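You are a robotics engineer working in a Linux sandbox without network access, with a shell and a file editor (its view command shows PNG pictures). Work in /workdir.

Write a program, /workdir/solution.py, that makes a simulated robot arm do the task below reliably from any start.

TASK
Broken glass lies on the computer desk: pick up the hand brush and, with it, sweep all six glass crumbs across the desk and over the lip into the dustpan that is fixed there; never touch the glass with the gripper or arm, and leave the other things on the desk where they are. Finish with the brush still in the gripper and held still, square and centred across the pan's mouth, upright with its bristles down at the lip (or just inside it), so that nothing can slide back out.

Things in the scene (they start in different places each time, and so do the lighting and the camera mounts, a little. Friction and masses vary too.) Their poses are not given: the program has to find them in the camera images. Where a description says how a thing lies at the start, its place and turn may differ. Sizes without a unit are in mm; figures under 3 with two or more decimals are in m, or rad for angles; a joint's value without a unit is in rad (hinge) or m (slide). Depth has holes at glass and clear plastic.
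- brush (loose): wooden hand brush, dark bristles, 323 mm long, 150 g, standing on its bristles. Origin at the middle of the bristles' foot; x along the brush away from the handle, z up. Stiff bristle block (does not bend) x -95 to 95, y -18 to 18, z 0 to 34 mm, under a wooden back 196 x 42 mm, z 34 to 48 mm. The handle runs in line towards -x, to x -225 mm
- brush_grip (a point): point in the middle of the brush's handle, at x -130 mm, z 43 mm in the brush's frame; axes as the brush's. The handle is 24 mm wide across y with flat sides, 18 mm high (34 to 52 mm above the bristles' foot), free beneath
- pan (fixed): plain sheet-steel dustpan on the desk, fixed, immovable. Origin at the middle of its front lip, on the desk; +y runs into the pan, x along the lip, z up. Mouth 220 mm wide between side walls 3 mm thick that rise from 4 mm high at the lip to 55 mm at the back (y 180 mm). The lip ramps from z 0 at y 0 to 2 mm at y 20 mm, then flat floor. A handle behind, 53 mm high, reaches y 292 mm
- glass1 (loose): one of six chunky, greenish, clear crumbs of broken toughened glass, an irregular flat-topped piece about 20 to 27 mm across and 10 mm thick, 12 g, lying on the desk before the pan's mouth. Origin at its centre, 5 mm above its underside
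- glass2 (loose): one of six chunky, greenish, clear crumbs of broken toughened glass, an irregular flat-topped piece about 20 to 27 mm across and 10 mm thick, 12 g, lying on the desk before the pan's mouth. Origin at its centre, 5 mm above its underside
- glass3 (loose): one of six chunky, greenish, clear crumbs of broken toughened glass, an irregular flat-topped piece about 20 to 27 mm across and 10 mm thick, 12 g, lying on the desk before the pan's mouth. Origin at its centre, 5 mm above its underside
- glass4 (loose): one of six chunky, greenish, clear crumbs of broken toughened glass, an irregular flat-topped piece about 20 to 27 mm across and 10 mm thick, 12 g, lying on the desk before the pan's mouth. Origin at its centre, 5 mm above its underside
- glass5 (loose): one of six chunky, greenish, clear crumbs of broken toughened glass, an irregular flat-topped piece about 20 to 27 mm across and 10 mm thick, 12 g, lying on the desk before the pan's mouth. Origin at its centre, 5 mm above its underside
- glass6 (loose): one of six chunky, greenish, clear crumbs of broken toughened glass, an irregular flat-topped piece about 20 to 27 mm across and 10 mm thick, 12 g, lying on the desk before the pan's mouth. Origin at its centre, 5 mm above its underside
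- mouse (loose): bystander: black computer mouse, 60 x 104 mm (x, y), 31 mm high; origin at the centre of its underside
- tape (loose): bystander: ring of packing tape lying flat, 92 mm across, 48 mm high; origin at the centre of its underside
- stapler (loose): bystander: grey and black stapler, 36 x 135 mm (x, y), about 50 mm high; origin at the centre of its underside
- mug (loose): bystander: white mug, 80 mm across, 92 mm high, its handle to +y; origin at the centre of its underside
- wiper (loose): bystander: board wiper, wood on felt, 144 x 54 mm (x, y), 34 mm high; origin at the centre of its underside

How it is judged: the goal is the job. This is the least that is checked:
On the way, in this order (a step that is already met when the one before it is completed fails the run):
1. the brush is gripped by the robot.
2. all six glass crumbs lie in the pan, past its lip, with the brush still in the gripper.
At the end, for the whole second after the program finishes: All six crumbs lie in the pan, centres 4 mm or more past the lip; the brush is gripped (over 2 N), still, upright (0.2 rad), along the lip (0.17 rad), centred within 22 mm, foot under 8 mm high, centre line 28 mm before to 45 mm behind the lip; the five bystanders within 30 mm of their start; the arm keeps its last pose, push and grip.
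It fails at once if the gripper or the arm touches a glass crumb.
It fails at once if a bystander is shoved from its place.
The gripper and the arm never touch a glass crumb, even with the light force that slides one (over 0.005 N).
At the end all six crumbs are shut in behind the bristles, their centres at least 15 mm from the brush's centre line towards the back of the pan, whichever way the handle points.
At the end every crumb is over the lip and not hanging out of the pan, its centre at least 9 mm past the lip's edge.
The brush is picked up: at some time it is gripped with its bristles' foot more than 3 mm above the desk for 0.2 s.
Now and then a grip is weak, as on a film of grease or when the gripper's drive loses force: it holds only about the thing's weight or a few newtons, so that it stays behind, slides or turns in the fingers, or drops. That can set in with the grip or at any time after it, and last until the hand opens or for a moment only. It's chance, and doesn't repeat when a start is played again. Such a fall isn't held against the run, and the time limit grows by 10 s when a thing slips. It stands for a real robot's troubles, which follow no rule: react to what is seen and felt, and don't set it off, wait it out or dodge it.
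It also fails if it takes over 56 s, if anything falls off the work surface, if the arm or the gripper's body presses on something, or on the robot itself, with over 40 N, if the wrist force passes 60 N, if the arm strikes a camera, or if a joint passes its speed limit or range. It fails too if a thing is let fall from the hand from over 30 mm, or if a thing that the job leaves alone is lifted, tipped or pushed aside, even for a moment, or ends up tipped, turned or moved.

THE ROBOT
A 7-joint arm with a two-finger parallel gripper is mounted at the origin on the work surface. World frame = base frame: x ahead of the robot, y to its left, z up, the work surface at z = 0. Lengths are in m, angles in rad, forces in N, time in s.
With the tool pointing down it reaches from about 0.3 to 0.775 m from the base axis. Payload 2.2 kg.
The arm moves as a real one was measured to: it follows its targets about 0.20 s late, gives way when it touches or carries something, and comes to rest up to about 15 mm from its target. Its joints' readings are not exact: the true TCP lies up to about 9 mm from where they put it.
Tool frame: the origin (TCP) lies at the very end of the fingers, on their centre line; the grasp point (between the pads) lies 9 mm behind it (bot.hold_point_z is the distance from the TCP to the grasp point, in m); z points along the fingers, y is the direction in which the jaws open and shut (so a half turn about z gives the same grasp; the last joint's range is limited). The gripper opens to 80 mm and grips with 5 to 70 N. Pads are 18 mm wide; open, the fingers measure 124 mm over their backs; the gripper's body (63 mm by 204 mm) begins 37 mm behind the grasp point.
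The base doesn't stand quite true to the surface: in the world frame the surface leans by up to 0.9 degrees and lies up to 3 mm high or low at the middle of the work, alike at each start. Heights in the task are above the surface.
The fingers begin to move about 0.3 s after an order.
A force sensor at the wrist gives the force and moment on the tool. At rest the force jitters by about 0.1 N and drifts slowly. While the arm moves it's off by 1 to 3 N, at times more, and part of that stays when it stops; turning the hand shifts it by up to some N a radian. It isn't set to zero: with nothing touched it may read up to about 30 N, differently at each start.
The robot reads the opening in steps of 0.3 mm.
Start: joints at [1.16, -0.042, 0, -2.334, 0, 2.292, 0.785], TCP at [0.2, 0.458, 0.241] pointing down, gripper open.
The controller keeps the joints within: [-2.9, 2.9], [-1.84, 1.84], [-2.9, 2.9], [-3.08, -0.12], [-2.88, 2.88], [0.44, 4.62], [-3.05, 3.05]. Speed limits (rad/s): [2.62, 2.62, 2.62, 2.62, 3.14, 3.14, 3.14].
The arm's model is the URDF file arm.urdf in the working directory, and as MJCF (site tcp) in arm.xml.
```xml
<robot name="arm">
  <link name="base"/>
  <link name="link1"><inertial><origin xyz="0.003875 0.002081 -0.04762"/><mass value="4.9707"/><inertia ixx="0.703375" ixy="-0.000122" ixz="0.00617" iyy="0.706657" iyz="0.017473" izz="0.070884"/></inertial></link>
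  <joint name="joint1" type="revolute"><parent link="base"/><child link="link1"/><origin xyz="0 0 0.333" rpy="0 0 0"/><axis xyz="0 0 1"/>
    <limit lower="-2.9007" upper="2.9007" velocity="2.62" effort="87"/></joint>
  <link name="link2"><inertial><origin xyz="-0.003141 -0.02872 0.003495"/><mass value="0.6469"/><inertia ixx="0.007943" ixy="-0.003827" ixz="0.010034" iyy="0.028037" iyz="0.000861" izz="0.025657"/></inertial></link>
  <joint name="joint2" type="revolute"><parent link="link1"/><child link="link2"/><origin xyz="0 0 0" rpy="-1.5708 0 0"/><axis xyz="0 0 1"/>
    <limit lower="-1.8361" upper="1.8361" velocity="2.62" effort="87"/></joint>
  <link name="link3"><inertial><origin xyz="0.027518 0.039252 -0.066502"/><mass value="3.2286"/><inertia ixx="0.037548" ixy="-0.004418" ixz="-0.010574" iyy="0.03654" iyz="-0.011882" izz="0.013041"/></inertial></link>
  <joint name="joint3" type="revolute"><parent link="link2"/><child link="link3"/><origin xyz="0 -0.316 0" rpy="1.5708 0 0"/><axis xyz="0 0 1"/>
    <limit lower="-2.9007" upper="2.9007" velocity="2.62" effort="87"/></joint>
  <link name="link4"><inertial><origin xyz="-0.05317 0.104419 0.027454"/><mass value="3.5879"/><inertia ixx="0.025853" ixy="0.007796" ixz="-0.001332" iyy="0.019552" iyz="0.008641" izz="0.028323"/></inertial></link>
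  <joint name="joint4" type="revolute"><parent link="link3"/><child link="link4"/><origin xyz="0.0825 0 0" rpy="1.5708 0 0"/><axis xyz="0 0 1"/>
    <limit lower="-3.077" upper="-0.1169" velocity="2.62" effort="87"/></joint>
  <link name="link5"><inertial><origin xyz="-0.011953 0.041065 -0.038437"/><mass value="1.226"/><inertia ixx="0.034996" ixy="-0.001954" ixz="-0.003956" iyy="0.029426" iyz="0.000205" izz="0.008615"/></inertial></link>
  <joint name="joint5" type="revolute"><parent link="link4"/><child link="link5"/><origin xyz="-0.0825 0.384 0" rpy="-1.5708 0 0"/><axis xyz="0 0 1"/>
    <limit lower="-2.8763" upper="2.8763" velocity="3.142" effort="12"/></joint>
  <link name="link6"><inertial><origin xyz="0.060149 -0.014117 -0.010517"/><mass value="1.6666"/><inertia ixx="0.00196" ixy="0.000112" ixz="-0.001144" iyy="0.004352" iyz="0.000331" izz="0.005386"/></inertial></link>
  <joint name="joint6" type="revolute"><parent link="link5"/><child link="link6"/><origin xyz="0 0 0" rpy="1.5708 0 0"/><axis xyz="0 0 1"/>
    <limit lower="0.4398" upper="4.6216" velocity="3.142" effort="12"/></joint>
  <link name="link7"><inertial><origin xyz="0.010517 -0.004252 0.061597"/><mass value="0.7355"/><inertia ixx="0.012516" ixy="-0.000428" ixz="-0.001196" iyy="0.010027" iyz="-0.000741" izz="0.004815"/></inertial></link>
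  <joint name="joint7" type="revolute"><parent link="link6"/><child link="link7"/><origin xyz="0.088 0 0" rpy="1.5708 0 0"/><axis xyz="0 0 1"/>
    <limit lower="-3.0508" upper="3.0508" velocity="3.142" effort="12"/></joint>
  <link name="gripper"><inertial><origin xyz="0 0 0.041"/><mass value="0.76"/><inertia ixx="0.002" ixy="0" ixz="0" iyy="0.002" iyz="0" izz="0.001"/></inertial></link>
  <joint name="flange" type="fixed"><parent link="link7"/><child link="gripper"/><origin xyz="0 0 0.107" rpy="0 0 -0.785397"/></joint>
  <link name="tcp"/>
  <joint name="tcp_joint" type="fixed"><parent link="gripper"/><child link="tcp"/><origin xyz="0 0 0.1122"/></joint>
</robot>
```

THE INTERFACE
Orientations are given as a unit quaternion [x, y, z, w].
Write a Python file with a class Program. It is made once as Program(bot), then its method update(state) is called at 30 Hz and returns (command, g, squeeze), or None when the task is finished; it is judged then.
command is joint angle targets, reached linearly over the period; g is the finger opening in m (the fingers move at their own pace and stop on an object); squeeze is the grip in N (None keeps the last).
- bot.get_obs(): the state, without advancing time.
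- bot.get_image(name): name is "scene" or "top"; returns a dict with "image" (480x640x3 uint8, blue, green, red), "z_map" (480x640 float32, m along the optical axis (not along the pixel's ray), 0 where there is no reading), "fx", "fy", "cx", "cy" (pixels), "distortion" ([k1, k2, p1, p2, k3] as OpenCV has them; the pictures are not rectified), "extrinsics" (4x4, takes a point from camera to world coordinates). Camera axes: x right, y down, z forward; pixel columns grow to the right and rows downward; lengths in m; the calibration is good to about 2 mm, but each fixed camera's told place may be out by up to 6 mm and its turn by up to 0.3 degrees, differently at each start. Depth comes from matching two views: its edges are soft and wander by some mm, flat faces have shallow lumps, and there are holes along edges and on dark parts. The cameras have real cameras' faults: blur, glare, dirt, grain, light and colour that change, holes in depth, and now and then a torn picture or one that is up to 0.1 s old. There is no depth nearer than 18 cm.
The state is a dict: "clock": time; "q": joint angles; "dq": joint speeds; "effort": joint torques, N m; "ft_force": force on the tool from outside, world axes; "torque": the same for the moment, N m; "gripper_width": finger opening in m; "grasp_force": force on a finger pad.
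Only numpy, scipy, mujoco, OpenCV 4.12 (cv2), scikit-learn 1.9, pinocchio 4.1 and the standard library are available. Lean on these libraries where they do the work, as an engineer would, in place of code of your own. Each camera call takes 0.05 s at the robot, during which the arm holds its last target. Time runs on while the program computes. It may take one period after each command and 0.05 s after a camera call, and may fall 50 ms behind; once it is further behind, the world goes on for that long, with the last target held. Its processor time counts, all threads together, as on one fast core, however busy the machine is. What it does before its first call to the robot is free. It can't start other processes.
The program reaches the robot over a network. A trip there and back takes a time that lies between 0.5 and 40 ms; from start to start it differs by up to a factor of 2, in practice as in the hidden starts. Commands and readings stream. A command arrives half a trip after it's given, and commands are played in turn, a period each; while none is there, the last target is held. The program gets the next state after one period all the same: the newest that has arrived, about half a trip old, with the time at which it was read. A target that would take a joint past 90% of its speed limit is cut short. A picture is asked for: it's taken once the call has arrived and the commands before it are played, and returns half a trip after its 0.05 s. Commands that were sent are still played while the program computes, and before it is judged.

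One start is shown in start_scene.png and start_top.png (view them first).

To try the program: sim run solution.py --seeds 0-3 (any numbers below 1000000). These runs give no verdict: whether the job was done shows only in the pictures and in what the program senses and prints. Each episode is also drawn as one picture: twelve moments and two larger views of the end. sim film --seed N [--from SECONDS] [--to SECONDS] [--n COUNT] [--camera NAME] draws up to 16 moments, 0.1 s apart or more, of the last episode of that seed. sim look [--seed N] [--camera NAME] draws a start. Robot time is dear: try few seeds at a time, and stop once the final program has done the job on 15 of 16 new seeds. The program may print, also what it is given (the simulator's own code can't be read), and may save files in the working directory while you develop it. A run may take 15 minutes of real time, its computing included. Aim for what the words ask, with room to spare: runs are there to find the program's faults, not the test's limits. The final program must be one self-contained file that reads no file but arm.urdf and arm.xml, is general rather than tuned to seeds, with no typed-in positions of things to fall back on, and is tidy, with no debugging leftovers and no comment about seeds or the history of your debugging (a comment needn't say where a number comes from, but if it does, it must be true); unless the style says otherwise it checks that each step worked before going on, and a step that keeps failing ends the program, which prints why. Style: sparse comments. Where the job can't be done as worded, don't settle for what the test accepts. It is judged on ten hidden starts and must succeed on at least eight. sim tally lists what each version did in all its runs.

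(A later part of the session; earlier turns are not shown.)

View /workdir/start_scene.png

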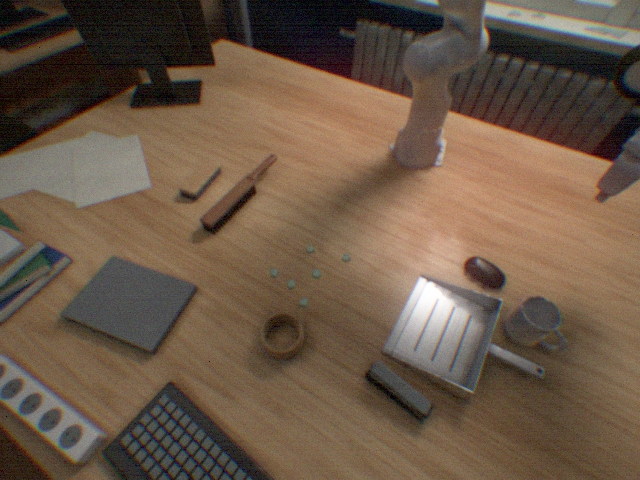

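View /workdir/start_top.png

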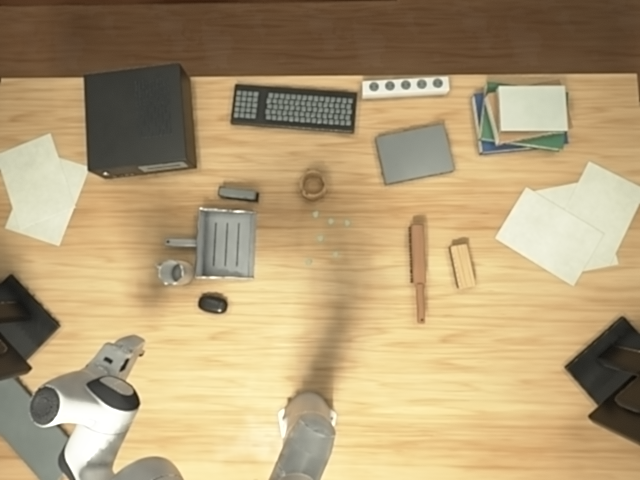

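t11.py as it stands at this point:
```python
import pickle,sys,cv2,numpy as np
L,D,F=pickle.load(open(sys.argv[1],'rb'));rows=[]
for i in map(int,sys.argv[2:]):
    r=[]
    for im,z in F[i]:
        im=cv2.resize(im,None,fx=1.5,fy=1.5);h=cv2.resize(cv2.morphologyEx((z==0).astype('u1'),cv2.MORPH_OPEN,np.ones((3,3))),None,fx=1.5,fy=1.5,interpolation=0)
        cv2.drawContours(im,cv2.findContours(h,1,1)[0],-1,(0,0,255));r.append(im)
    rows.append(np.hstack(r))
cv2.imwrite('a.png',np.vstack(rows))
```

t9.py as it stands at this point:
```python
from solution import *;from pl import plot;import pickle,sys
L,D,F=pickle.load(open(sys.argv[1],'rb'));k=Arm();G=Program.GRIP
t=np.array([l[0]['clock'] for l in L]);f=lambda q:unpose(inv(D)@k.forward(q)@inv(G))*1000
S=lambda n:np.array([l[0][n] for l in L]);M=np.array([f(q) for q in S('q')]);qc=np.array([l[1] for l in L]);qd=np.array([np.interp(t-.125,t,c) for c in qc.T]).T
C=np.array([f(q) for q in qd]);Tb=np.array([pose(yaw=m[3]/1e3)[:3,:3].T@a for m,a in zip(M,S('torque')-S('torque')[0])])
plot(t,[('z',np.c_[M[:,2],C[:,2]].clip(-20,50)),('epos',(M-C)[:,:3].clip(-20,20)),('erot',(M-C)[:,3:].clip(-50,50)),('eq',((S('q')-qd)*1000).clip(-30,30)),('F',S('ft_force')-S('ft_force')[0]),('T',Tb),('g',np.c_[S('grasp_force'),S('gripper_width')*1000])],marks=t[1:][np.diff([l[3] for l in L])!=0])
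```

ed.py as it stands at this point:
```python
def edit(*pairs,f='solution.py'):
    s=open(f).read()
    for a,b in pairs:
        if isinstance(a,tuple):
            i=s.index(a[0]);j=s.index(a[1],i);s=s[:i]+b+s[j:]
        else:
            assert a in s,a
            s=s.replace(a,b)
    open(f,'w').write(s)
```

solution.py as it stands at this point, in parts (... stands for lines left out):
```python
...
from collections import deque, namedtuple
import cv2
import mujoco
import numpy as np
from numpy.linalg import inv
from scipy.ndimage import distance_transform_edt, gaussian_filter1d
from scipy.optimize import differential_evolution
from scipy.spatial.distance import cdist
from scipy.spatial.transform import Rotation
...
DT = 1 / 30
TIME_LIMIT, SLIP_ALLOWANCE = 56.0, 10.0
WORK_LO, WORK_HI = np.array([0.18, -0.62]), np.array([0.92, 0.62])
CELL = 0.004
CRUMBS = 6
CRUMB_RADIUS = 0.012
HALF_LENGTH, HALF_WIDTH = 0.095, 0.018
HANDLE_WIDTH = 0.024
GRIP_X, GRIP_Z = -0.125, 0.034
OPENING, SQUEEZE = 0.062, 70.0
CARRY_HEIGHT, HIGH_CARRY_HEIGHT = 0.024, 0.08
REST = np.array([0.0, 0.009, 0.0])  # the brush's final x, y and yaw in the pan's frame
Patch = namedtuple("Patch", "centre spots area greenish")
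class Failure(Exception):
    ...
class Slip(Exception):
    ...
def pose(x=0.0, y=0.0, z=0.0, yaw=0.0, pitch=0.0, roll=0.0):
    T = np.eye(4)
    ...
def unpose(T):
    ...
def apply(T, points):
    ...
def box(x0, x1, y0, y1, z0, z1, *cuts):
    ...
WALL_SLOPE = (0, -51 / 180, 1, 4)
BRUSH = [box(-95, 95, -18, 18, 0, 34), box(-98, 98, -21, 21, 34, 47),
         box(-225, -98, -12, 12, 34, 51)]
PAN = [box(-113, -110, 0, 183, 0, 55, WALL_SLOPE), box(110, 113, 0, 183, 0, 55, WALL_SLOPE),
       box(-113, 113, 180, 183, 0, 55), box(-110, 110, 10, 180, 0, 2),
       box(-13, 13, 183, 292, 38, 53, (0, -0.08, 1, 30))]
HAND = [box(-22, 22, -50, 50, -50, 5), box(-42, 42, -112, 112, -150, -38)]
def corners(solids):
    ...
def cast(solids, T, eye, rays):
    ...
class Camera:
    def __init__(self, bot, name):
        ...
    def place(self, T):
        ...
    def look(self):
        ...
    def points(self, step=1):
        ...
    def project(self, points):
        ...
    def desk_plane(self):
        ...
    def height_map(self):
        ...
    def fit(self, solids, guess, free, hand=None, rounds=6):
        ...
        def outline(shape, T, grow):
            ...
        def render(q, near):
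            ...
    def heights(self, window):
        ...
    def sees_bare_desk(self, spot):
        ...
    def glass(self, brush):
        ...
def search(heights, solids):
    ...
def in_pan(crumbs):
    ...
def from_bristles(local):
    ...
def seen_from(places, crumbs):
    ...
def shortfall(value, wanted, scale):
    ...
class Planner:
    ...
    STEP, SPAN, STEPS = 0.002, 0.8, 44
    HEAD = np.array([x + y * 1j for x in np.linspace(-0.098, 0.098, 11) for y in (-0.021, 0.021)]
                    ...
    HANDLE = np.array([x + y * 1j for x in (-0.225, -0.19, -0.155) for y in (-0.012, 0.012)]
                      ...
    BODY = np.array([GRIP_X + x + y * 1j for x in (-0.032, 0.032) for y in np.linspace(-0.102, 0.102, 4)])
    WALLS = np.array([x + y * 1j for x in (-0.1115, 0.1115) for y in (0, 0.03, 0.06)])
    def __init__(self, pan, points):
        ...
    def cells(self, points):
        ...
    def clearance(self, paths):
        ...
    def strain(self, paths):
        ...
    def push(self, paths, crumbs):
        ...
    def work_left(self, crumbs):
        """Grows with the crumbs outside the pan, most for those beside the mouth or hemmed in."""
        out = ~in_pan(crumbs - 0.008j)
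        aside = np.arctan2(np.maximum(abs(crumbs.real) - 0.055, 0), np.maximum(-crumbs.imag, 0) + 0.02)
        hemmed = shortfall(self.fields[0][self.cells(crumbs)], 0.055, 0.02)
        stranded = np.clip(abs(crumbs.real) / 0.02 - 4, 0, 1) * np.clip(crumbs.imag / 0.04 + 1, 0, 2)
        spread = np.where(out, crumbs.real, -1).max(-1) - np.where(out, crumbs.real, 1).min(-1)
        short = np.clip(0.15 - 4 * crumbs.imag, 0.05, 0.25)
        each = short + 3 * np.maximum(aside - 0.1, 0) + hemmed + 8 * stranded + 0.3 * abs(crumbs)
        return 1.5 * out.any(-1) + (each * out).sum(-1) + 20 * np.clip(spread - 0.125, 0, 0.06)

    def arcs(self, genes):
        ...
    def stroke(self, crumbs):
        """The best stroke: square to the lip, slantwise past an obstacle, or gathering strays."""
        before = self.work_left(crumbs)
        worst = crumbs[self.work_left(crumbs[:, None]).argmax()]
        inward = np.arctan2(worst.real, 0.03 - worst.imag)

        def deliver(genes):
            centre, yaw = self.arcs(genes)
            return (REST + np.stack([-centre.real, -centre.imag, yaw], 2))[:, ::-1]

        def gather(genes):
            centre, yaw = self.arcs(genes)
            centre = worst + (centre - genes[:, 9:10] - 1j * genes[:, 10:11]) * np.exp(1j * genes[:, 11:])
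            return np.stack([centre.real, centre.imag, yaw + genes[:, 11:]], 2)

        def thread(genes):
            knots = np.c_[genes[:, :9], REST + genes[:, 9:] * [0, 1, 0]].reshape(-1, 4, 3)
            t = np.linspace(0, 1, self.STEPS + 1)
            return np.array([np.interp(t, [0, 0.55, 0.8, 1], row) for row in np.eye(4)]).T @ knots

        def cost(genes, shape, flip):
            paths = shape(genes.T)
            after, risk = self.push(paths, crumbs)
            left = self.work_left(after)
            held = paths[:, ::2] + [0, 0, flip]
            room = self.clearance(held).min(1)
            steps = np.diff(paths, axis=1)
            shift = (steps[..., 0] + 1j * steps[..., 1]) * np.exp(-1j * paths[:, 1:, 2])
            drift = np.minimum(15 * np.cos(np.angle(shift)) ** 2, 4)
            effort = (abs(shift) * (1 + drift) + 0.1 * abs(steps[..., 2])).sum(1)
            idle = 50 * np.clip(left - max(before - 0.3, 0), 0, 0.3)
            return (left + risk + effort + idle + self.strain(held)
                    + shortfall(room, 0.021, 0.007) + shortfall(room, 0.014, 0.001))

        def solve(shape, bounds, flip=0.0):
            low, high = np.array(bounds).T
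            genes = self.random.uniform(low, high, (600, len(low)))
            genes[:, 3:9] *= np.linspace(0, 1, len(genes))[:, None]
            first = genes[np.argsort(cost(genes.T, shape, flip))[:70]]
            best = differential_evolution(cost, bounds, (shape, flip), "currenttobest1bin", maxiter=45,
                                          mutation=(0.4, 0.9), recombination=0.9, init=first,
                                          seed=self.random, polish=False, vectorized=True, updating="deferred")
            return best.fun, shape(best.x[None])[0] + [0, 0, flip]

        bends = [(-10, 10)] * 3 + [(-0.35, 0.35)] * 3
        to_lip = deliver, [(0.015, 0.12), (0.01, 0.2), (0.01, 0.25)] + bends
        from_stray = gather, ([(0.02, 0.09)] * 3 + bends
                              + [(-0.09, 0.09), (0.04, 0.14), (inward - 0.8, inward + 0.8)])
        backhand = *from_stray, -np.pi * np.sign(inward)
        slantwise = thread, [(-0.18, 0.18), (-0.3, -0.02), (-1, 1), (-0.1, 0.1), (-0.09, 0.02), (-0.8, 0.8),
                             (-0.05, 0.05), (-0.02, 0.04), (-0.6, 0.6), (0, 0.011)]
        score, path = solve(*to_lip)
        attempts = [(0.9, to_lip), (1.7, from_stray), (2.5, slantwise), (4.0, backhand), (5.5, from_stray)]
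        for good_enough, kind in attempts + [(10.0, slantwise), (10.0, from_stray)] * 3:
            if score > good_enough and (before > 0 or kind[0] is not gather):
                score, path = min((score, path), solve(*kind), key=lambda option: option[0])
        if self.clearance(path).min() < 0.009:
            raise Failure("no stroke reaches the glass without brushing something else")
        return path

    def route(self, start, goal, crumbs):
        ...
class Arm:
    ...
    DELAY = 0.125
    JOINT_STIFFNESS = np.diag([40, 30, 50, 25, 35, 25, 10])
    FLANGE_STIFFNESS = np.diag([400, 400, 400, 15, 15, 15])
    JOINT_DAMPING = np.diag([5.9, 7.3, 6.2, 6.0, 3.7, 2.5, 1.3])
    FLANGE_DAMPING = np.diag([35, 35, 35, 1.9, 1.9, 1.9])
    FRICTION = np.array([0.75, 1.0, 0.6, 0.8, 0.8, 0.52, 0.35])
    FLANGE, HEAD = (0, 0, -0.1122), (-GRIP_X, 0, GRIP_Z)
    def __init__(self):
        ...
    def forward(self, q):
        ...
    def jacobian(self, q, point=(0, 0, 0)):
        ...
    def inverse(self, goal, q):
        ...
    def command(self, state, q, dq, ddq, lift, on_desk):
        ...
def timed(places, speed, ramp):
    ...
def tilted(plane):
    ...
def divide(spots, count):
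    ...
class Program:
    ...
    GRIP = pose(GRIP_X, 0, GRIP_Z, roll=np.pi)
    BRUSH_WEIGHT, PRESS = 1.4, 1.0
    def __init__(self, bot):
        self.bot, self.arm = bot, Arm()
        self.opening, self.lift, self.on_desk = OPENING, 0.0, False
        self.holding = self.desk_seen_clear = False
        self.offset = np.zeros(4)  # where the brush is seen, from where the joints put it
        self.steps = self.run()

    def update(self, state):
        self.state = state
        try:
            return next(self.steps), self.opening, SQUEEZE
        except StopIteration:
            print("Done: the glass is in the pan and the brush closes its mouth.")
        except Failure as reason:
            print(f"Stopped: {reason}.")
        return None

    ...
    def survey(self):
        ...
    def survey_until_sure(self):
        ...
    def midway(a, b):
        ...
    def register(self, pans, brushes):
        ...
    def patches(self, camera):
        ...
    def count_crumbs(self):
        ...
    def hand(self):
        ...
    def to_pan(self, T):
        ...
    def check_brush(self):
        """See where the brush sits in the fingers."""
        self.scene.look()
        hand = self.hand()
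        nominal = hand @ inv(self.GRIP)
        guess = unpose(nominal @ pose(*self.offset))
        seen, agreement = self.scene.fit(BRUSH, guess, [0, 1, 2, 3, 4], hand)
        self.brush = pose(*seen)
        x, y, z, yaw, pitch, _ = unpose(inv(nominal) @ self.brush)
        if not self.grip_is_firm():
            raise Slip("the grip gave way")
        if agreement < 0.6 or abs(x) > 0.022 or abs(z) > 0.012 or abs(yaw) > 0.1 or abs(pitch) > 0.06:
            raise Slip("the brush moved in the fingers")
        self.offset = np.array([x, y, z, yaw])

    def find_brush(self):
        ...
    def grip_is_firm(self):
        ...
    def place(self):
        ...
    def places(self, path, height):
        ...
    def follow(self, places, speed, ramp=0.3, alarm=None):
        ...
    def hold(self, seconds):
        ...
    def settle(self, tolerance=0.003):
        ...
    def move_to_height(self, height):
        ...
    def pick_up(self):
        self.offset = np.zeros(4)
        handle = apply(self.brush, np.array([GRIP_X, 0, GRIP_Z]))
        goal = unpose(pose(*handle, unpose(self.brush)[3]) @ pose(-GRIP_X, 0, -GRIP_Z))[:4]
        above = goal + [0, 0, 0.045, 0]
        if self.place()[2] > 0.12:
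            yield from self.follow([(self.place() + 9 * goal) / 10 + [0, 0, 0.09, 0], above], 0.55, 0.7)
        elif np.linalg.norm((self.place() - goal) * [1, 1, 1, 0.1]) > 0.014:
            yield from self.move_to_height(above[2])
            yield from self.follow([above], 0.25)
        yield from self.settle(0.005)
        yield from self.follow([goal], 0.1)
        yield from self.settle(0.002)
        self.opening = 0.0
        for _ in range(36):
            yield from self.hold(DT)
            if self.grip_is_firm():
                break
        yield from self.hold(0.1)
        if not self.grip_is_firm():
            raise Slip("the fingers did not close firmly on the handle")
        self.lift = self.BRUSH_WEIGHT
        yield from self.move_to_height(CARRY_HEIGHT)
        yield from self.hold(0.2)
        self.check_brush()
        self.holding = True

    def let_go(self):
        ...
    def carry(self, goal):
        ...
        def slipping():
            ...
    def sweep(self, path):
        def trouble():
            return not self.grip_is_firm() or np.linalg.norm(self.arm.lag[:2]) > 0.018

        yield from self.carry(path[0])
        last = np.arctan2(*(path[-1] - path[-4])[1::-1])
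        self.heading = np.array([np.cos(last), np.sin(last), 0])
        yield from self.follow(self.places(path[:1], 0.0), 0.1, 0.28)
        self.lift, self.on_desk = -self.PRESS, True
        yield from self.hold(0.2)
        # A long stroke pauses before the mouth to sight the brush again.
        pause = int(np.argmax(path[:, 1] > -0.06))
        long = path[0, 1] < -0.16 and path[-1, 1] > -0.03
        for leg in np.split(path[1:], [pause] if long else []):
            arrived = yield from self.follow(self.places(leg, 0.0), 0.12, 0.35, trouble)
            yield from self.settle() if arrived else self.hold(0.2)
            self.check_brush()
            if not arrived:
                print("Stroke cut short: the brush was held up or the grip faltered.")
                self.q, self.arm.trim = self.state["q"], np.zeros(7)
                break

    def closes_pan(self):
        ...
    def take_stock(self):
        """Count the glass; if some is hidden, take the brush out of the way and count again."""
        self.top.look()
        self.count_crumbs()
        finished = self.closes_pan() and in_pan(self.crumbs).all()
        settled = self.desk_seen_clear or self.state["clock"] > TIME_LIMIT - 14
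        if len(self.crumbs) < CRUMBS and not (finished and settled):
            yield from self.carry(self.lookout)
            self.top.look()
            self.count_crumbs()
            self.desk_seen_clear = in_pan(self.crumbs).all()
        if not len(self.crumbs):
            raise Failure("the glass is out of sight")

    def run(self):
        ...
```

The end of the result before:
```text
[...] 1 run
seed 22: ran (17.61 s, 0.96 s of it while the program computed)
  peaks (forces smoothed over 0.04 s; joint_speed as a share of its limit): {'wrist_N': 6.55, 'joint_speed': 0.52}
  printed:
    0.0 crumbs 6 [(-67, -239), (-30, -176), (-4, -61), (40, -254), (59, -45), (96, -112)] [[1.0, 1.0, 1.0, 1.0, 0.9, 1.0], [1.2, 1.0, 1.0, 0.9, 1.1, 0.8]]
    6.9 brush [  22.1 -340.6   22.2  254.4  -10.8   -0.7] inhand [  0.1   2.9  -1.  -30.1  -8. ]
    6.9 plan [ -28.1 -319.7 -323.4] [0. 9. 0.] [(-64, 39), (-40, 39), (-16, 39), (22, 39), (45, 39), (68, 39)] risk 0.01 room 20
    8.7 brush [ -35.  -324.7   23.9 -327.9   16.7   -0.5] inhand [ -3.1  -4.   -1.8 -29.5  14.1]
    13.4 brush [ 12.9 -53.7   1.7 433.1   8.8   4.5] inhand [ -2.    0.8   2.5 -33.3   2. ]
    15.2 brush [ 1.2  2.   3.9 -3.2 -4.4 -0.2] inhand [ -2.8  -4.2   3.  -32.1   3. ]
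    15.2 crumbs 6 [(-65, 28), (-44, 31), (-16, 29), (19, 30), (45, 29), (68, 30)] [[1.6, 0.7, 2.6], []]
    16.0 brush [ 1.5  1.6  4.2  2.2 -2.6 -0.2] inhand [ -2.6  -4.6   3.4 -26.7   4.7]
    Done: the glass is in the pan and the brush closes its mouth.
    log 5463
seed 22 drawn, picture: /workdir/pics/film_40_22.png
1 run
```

```bash
cd /workdir; python t11.py logs/5639.pkl 1; mv a.png b.png; python t11.py logs/5794.pkl 1; python -c "
import cv2,numpy as np;cv2.imwrite('b.png',np.hstack([cv2.imread(f)[:,:960] for f in('b.png','a.png')]))"; python t9.py logs/5794.pkl
```

View /workdir/a.png

View /workdir/b.png

View /workdir/pics/film_35_14.png

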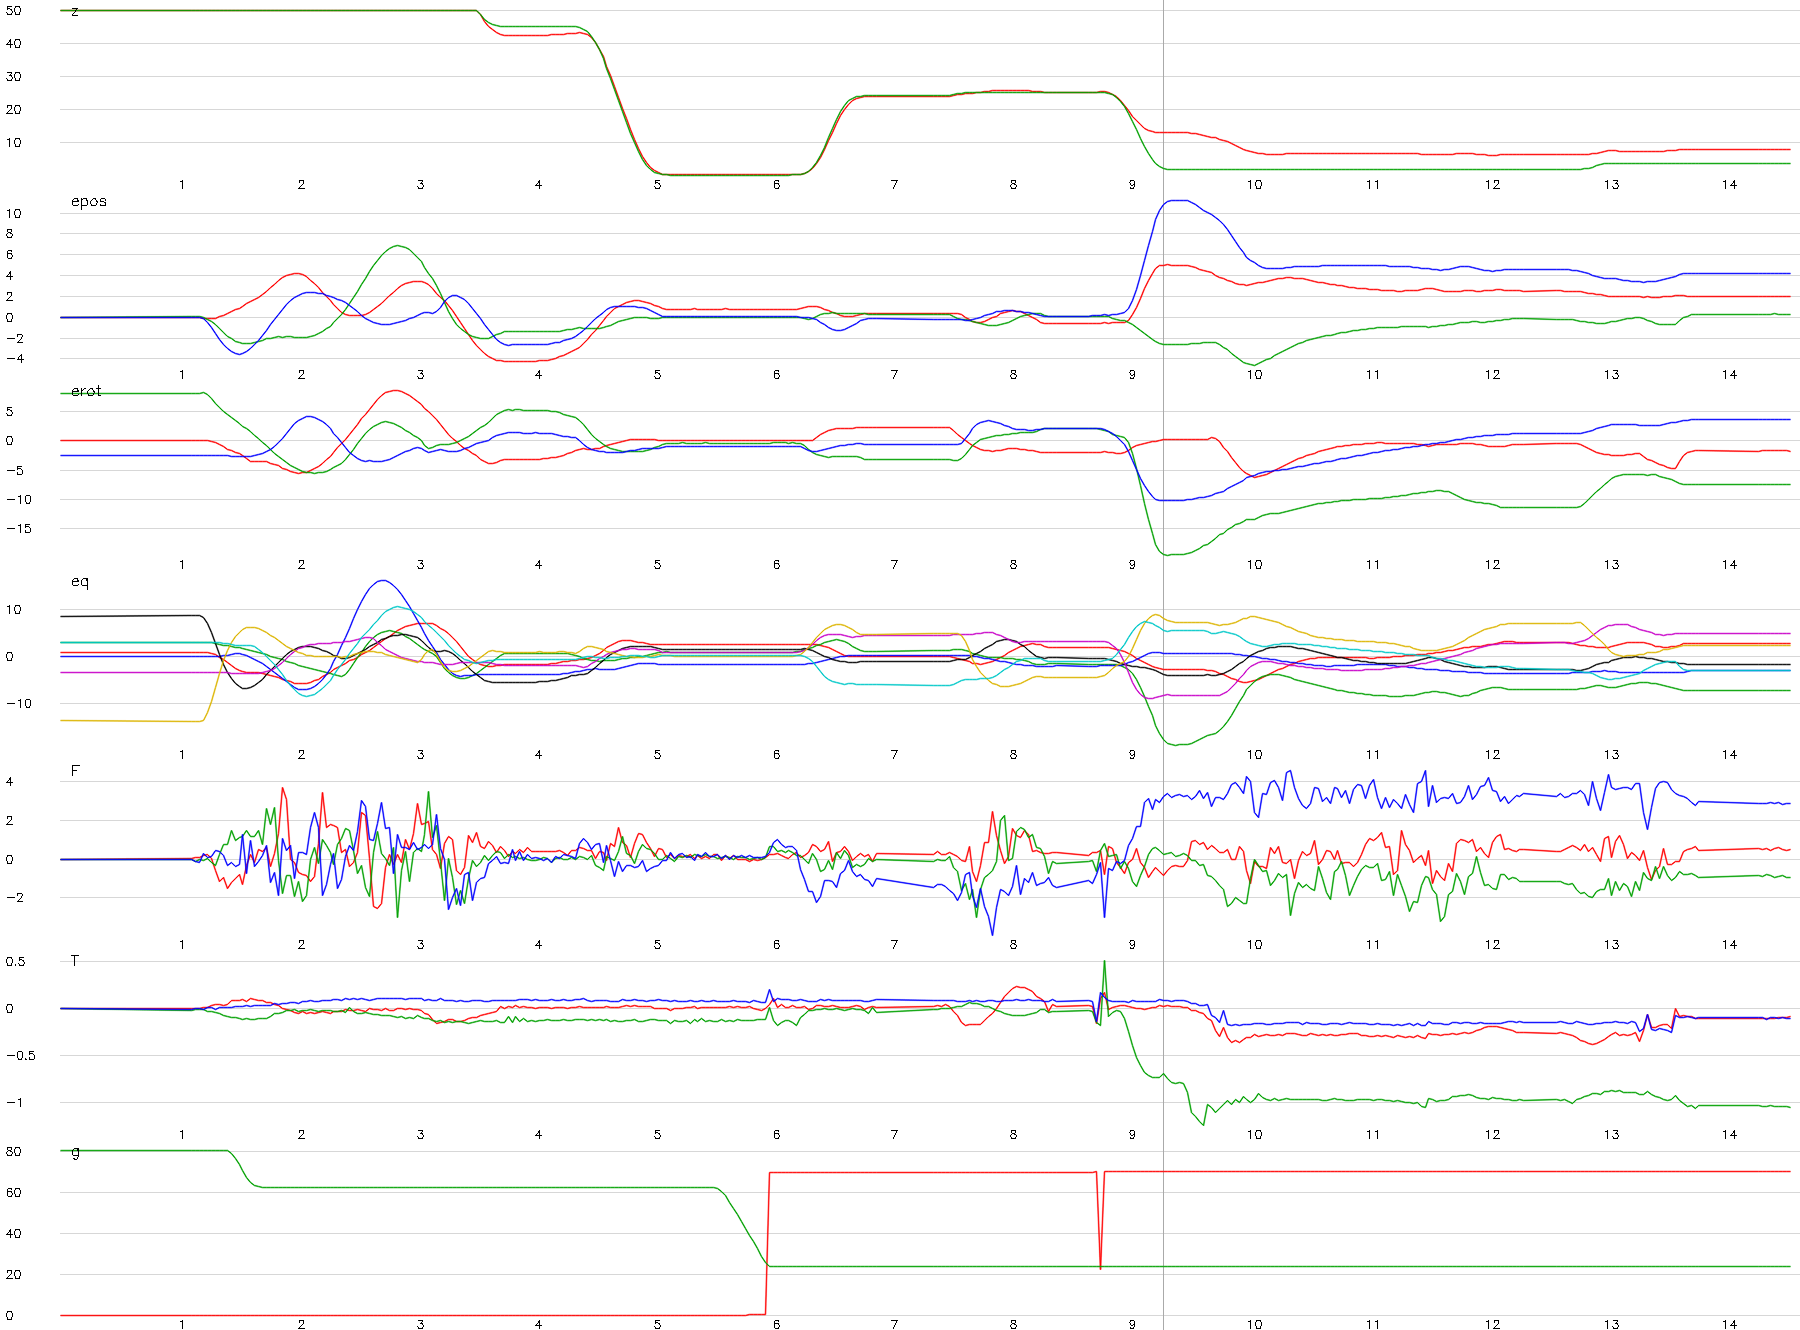

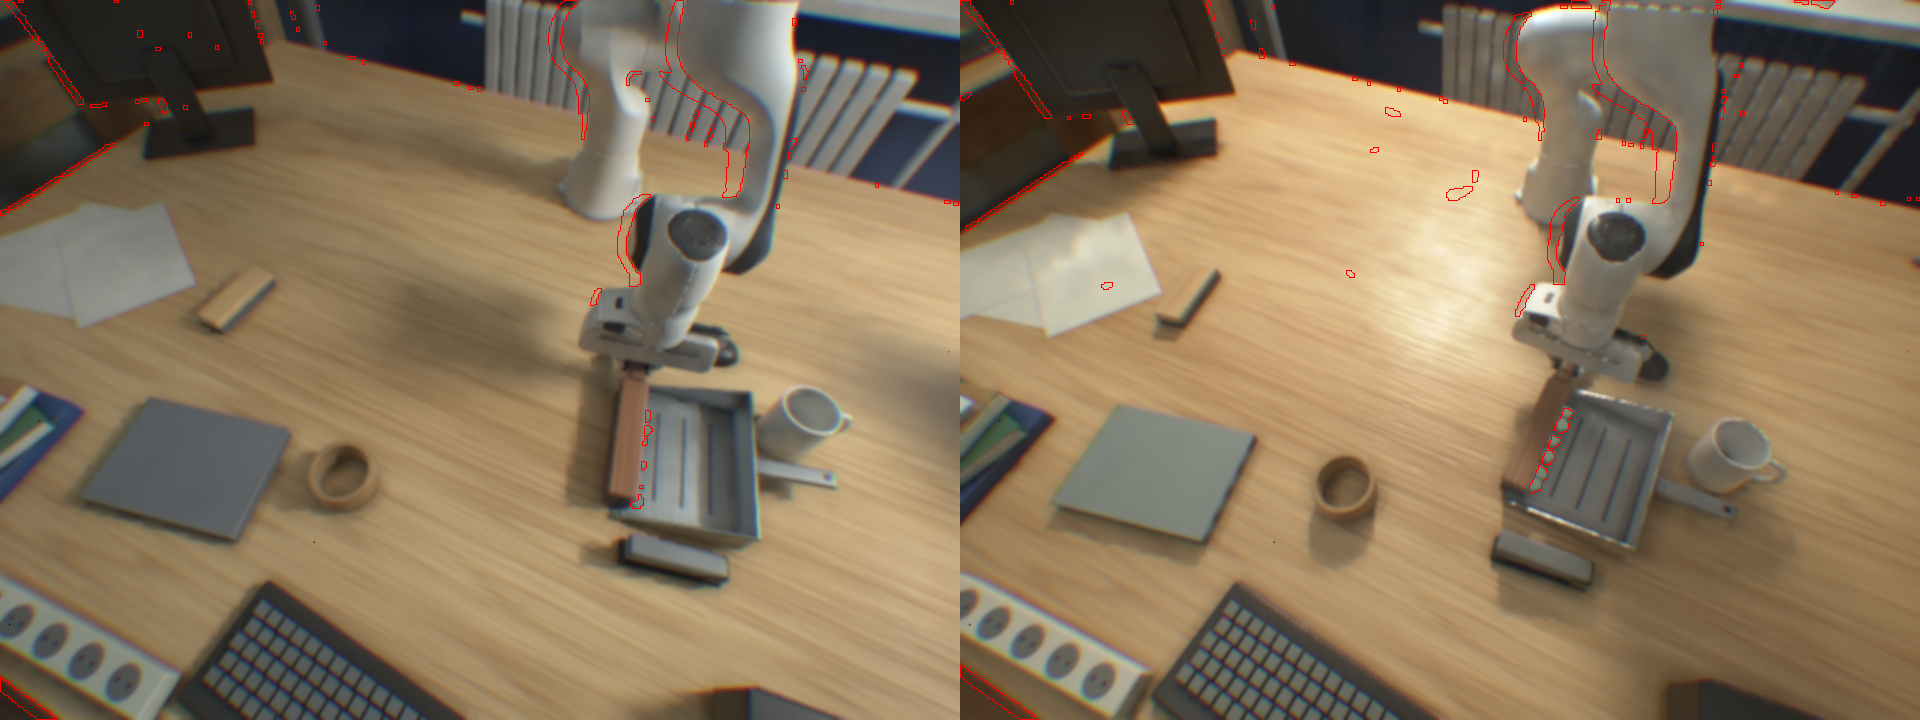

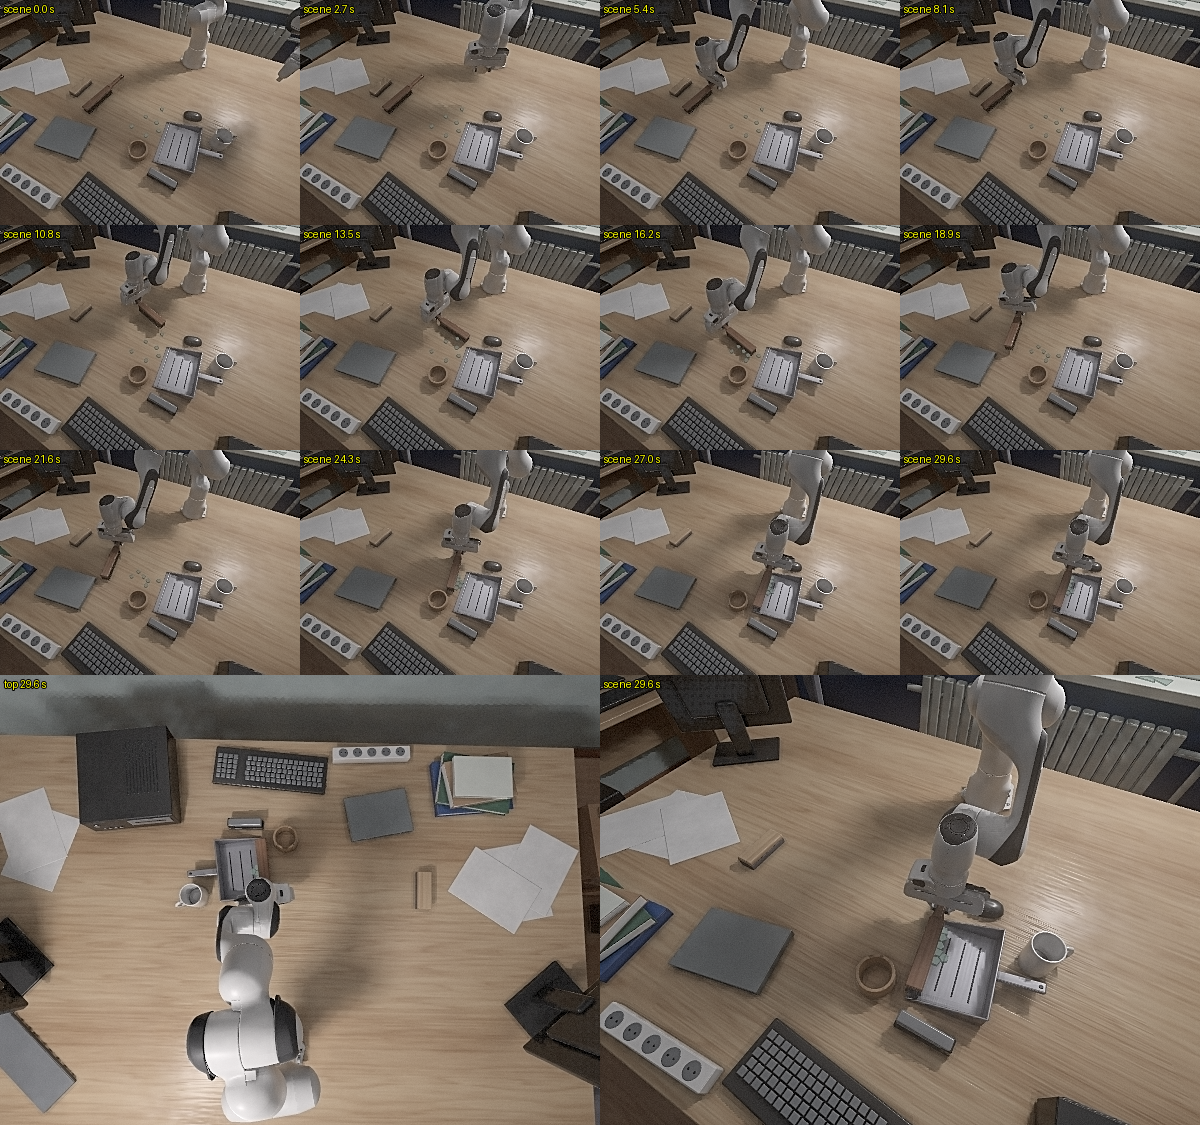

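```bash
cd /workdir; cat > t12.py <<'E'
from solution import *;import pickle,glob
k=Arm();G=Program.GRIP
for fn in glob.glob('logs/*'):
    L,D,F=pickle.load(open(fn,'rb'));z=lambda q:unpose(inv(D)@k.forward(q)@inv(G))[2]*1e3
    e=np.array([z(l[0]['q'])-z(l[1]) for l in L]);o=np.array([l[3] for l in L]);i=np.flatnonzero(np.diff(o*1)>0)
    g=np.array([l[0]['grasp_force'] for l in L])
    print(fn,e[i+7].round(1),e[-1].round(1),g[o].min().round())
E
python t12.py; python - <<'E'
from ed import edit
edit(('''        yield from self.hold(0.2)
        # A long''','''        yield from self.hold(0.2)
        if self.arm.lag[2] < -0.005:
            raise Slip("the brush met the desk too early")
        # A long'''),
('''        self.state = state
''','''        self.state = state
        self.faltered |= self.holding and not self.grip_is_firm()
'''),
("self.holding = self.desk_seen_clear = False","self.holding = self.faltered = self.desk_seen_clear = False"),
('''        if agreement < 0.6 or abs(x) > 0.022 or abs(z) > 0.012 or abs(yaw) > 0.1 or abs(pitch) > 0.06:
''','''        tilt_limit = 0.02 if self.faltered else 0.035 if self.on_desk else 0.05
        self.faltered = False
        if agreement < 0.6 or abs(x) > 0.022 or abs(z) > 0.012 or abs(yaw) > 0.1 or abs(pitch) > tilt_limit:
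'''),
(("        finished = self.closes_pan()","    def run("),'''        if len(self.crumbs) >= CRUMBS or (self.desk_seen_clear and in_pan(self.crumbs).all()):
            return
        if self.state["clock"] > TIME_LIMIT - 14:
            print(f"Only {len(self.crumbs)} crumbs are in view, and there is no time for a better look.")
            return
        yield from self.carry(self.lookout)
        self.top.look()
        self.count_crumbs()
        if not len(self.crumbs):
            raise Failure("the glass is out of sight")
        self.desk_seen_clear = in_pan(self.crumbs).all()

'''),
("crumbs[self.work_left(crumbs[:, None]).argmax()]","max(crumbs, key=lambda crumb: self.work_left(crumb[None]), default=0j)"),
("np.where(out, crumbs.real, -1).max(-1) - np.where(out, crumbs.real, 1).min(-1)","crumbs.real.max(-1, where=out, initial=-1) - crumbs.real.min(-1, where=out, initial=1)"),
)
E
python - <<'E'
exec(open('/workdir/t8.py').read().split('def f(')[0])
P=Program(B(1));P.survey();e=np.array([],complex);p=P.planner.stroke(e);print(p[[0,-1]],P.planner.route(p[-1],P.lookout,e)[1])
E
# harness only: let the brush go for a moment, to exercise the recovery code
for c in "4 8.6" "6 12.0" "21 18.5"; do set -- $c; cat solution.py dbg_tail.py | sed "s/^        return r$/        return (r[0],.045,r[2]) if r and $2<st['clock']<$2+.45 else r/" > drop.py; sim run drop.py --seeds $1; done
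```

```text
logs/6587.pkl [-0.4  0. ] 4.5 70.0
logs/5166.pkl [0.5] 4.2 70.0
logs/5930.pkl [-0.3 -0.1] 2.3 70.0
logs/5794.pkl [11.2] 4.2 70.0
logs/5828.pkl [-0.] 3.2 69.0
logs/5461.pkl [-0.5] 3.3 70.0
logs/5463.pkl [0.1] 3.3 70.0
logs/6434.pkl [0.2] 3.7 70.0
logs/5414.pkl [0.7 0.7 0.6] 2.4 70.0
logs/5527.pkl [0.9] 3.2 70.0
logs/5639.pkl [1.2 0.7] 1.3 70.0
[[ 1.59852141e-05 -2.63777148e-02  3.30441919e-03]
 [ 0.00000000e+00  9.00000000e-03  0.00000000e+00]] 0.024
seed 4: ran (27.22 s, 1.57 s of it while the program computed)
  peaks (forces smoothed over 0.04 s; joint_speed as a share of its limit): {'wrist_N': 15.36, 'joint_speed': 0.47}
  printed:
    0.0 crumbs 6 [(-36, -219), (-26, -161), (-22, -85), (59, -263), (91, -111), (122, -185)] [[1.1, 1.1, 1.0, 1.0, 0.8, 0.9], [0.6, 0.9, 1.1, 1.1, 1.1, 0.8]]
    7.2 brush [ 143.2 -409.9   21.5   -7.2   -7.9    0.6] inhand [  0.7   0.2  -1.5 -11.7  -4.5]
    7.2 plan [  11.8 -334.2 -182.7] [0. 9. 0.] [(-74, 39), (-51, 39), (-29, 39), (29, 39), (53, 39), (76, 39)] risk 0.39 room 21
    9.7 brush [   3.3 -335.1    0.8 -134.    -9.5    0.9] inhand [ -6.5  -2.5 -27.8  39.2  -5.9]
    Gripping again: the grip gave way.
    15.9 brush [   0.7 -331.7   31.7    3.7    2.8    1.9] inhand [-9.5  3.5  6.9 12.   8.2]
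    15.9 crumbs 6 [(-37, -221), (-26, -161), (-21, -84), (59, -263), (91, -111), (122, -185)] [[1.0, 1.1, 1.0, 0.9, 0.8, 1.0], [0.6, 0.9, 1.1, 1.1, 1.1, 0.8]]
    15.9 plan [  26.8 -319.6  -69.1] [0. 9. 0.] [(-74, 39), (-52, 39), (-29, 39), (26, 39), (51, 39), (75, 39)] risk 0.37 room 21
    18.2 brush [  21.7 -319.8   23.3  -65.    19.5   -0.6] inhand [-15.    2.4   6.3  16.9  19.9]
    23.1 brush [  8.7 -56.8   1.  321.1   6.2  -0.4] inhand [-14.2   3.9  10.4  24.7  -3.3]
    24.8 brush [  1.3   5.9   4.  -16.5  -5.6   3.3] inhand [-13.1   0.    9.8  14.    0.6]
    24.8 crumbs 6 [(-79, 34), (-56, 34), (-33, 34), (23, 33), (50, 32), (70, 31)] [[2.7, 2.3], []]
    25.6 brush [  1.3   5.9   3.7 -14.  -10.7   3.3] inhand [-13.1   0.    9.5  16.6  -4.5]
    Done: the glass is in the pan and the brush closes its mouth.
    log 5632
seed 4 drawn, picture: /workdir/pics/film_41_4.png
1 run
seed 6: ran (28.29 s, 1.19 s of it while the program computed)
  peaks (forces smoothed over 0.04 s; joint_speed as a share of its limit): {'wrist_N': 3.33, 'joint_speed': 0.48}
  printed:
    0.0 crumbs 6 [(-134, -217), (-81, -194), (-65, -295), (-24, -263), (0, -144), (37, -192)] [[1.1, 1.0, 1.0, 1.0, 1.0, 1.1], [1.1, 1.1, 1.1, 0.8, 0.9, 0.9]]
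    7.2 brush [   8.7 -426.8   20.8    8.2    3.8    0.4] inhand [  0.6   1.   -1.5 -28.2   6.5]
    7.2 plan [-114.6 -333.2 -434.2] [0. 9. 0.] [(-70, 39), (-34, 39), (5, 39), (28, 39), (48, 39), (70, 39)] risk 0.03 room 20
    9.8 brush [-120.5 -336.6   25.9 -441.9   12.8    0.5] inhand [ -1.3  -3.6  -2.  -26.1  14.6]
    12.8 brush [ -46.7 -205.2   -0.9 -587.8    6.8   -3.8] inhand [  -1.5  -26.7    0.3 -153.8   -0.3]
    Gripping again: the grip gave way.
    19.0 brush [ -42.7 -206.6   24.2 -576.    -1.1    3.7] inhand [ 1.3 -2.2 -0.4  0.7  3.5]
    19.0 crumbs 6 [(-92, -134), (-57, -154), (-3, -183), (0, -144), (11, -201), (37, -191)] [[1.0, 1.0, 2.1, 1.0, 1.1], [1.1, 1.1]]
    19.0 plan [ -36.9 -244.7 -158.2] [0. 9. 0.] [(-68, 39), (-30, 39), (4, 39), (25, 39), (47, 39), (68, 39)] risk 0.00 room 21
    21.0 brush [ -39.5 -242.1   25.3 -149.6    7.3   -0.2] inhand [-1.   1.5  0.2  2.2  4.7]
    24.4 brush [  -5.5  -55.9    0.2 -127.8    4.8   -0. ] inhand [-0.8 -0.6  0.7  2.   3.8]
    25.9 brush [ 1.5 10.4  3.1  5.6  0.2  1. ] inhand [-0.5 -0.8  1.1  3.6  3.9]
    25.9 crumbs 6 [(-71, 38), (-33, 38), (-2, 40), (25, 39), (48, 39), (74, 40)] [[0.8, 0.7, 3.3], []]
    26.7 brush [ 1.3 10.3  3.1  7.1 -3.2  1. ] inhand [-0.7 -0.9  1.1  5.1  0.5]
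    Done: the glass is in the pan and the brush closes its mouth.
    log 6381
seed 6 drawn, picture: /workdir/pics/film_42_6.png
1 run
seed 21: ran (49.18 s, 1.99 s of it while the program computed)
  peaks (forces smoothed over 0.04 s; joint_speed as a share of its limit): {'wrist_N': 5.6, 'joint_speed': 0.58}
  printed:
    0.0 crumbs 6 [(-97, -230), (-49, -250), (-35, -181), (30, -214), (60, -154), (87, -310)] [[1.0, 1.0, 1.0, 0.9, 0.9, 1.1], [1.2, 0.9, 0.9, 1.0, 1.0, 1.0]]
    7.3 brush [  82.4 -475.2   20.7 -235.5   -0.7    1.5] inhand [  2.8   0.5  -2.  -20.1   1.8]
    7.3 plan [ -47.2 -301.7 -257.2] [0. 9. 0.] [(-68, 39), (-35, 39), (-11, 39), (44, 39), (68, 39), (87, -310)] risk 0.01 room 21
    10.2 brush [ -51.2 -303.5   27.5 -255.2   10.4    0.7] inhand [  1.3  -1.9  -0.8 -15.1  12.5]
    14.1 brush [ -1.6 -54.1   0.9  -5.9  -2.5  -2.5] inhand [  2.   -1.1   3.  -23.6  -7.5]
    15.6 brush [  1.   10.7   3.2   3.8 -12.7   1. ] inhand [  2.4  -0.9   2.7 -21.9 -10.2]
    15.6 crumbs 6 [(-70, 38), (-32, 38), (-5, 39), (44, 38), (69, 39), (87, -310)] [[0.8, 0.8, 1.7, 1.5], [0.9]]
    15.6 plan [  27.7 -371.2  129.9] [0. 9. 0.] [(-70, 39), (-32, 39), (-5, 39), (44, 39), (67, 31), (71, 55)] risk 0.02 room 20
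    20.0 brush [  20.9 -371.1    0.9  124.    -6.2    0.5] inhand [ -5.2   2.3 -22.2 -26.7  -2. ]
    Gripping again: the grip gave way.
    25.8 brush [ -27.6 -343.2   22.5  608.5   12.6   -0.8] inhand [12.1  7.8 -0.9 13.  15.9]
    25.8 crumbs 6 [(-70, 37), (-33, 38), (-6, 39), (43, -251), (44, 37), (69, 38)] [[0.8, 0.9, 2.0, 1.8], [1.2, 1.1, 1.1, 0.6, 1.2, 1.2]]
    25.8 plan [   0.7 -301.6    0.5] [0. 9. 0.] [(-70, 39), (-33, 39), (-6, 39), (40, 33), (49, 55), (69, 39)] risk 0.02 room 21
    27.8 brush [   9.  -304.6   22.6  -17.9   30.8    0.3] inhand [21.1  4.1 -2.4  6.7 27.2]
    31.6 brush [ 14.7 -55.9   1.7  -3.4   5.7  -2.4] inhand [37.7  2.   1.9  2.5  1.2]
    Gripping again: the brush moved in the fingers.
    37.9 brush [ 18.8 -53.5  26.6 -11.2  -4.8   3.6] inhand [  0.7   0.1   1.5 -12.7  -0.4]
    37.9 crumbs 5 [(-69, 37), (-32, 37), (-5, 38), (44, 37), (69, 38)] [[0.9, 2.0, 1.9], [1.2, 1.1, 1.1]]
    41.0 brush [  79.7 -475.7   20.9 -218.7   -3.7   -1.3] inhand [  2.1   2.7  -1.5 -15.4  -3.4]
    41.0 crumbs 6 [(-70, 37), (-32, 37), (-5, 39), (44, 36), (48, -30), (69, 38)] [[1.0, 1.9, 0.8, 1.7], [1.2, 1.1, 1.0, 1.1, 1.2, 1.2]]
    41.0 plan [  5.1 -80.8   5.8] [0. 9. 0.] [(-70, 39), (-32, 39), (-5, 39), (43, 60), (45, 36), (69, 39)] risk 0.03 room 21
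    44.2 brush [  1.8 -82.2  28.    1.6   3.1   2. ] inhand [  0.3  -0.8   2.  -18.9   4.6]
    46.7 brush [  1.1  12.1   3.7   3.4 -16.7   3.5] inhand [  1.1   0.2   2.8 -15.1 -13.5]
    46.7 crumbs 6 [(-70, 39), (-33, 40), (-6, 41), (40, 55), (46, 39), (69, 40)] [[0.9, 1.7, 2.4], []]
    47.6 brush [  1.3  12.1   3.7   5.5 -16.3   3.5] inhand [  1.3   0.1   2.8 -13.  -13.2]
    Done: the glass is in the pan and the brush closes its mouth.
    log 6137
seed 21 drawn, picture: /workdir/pics/film_43_21.png
1 run
```

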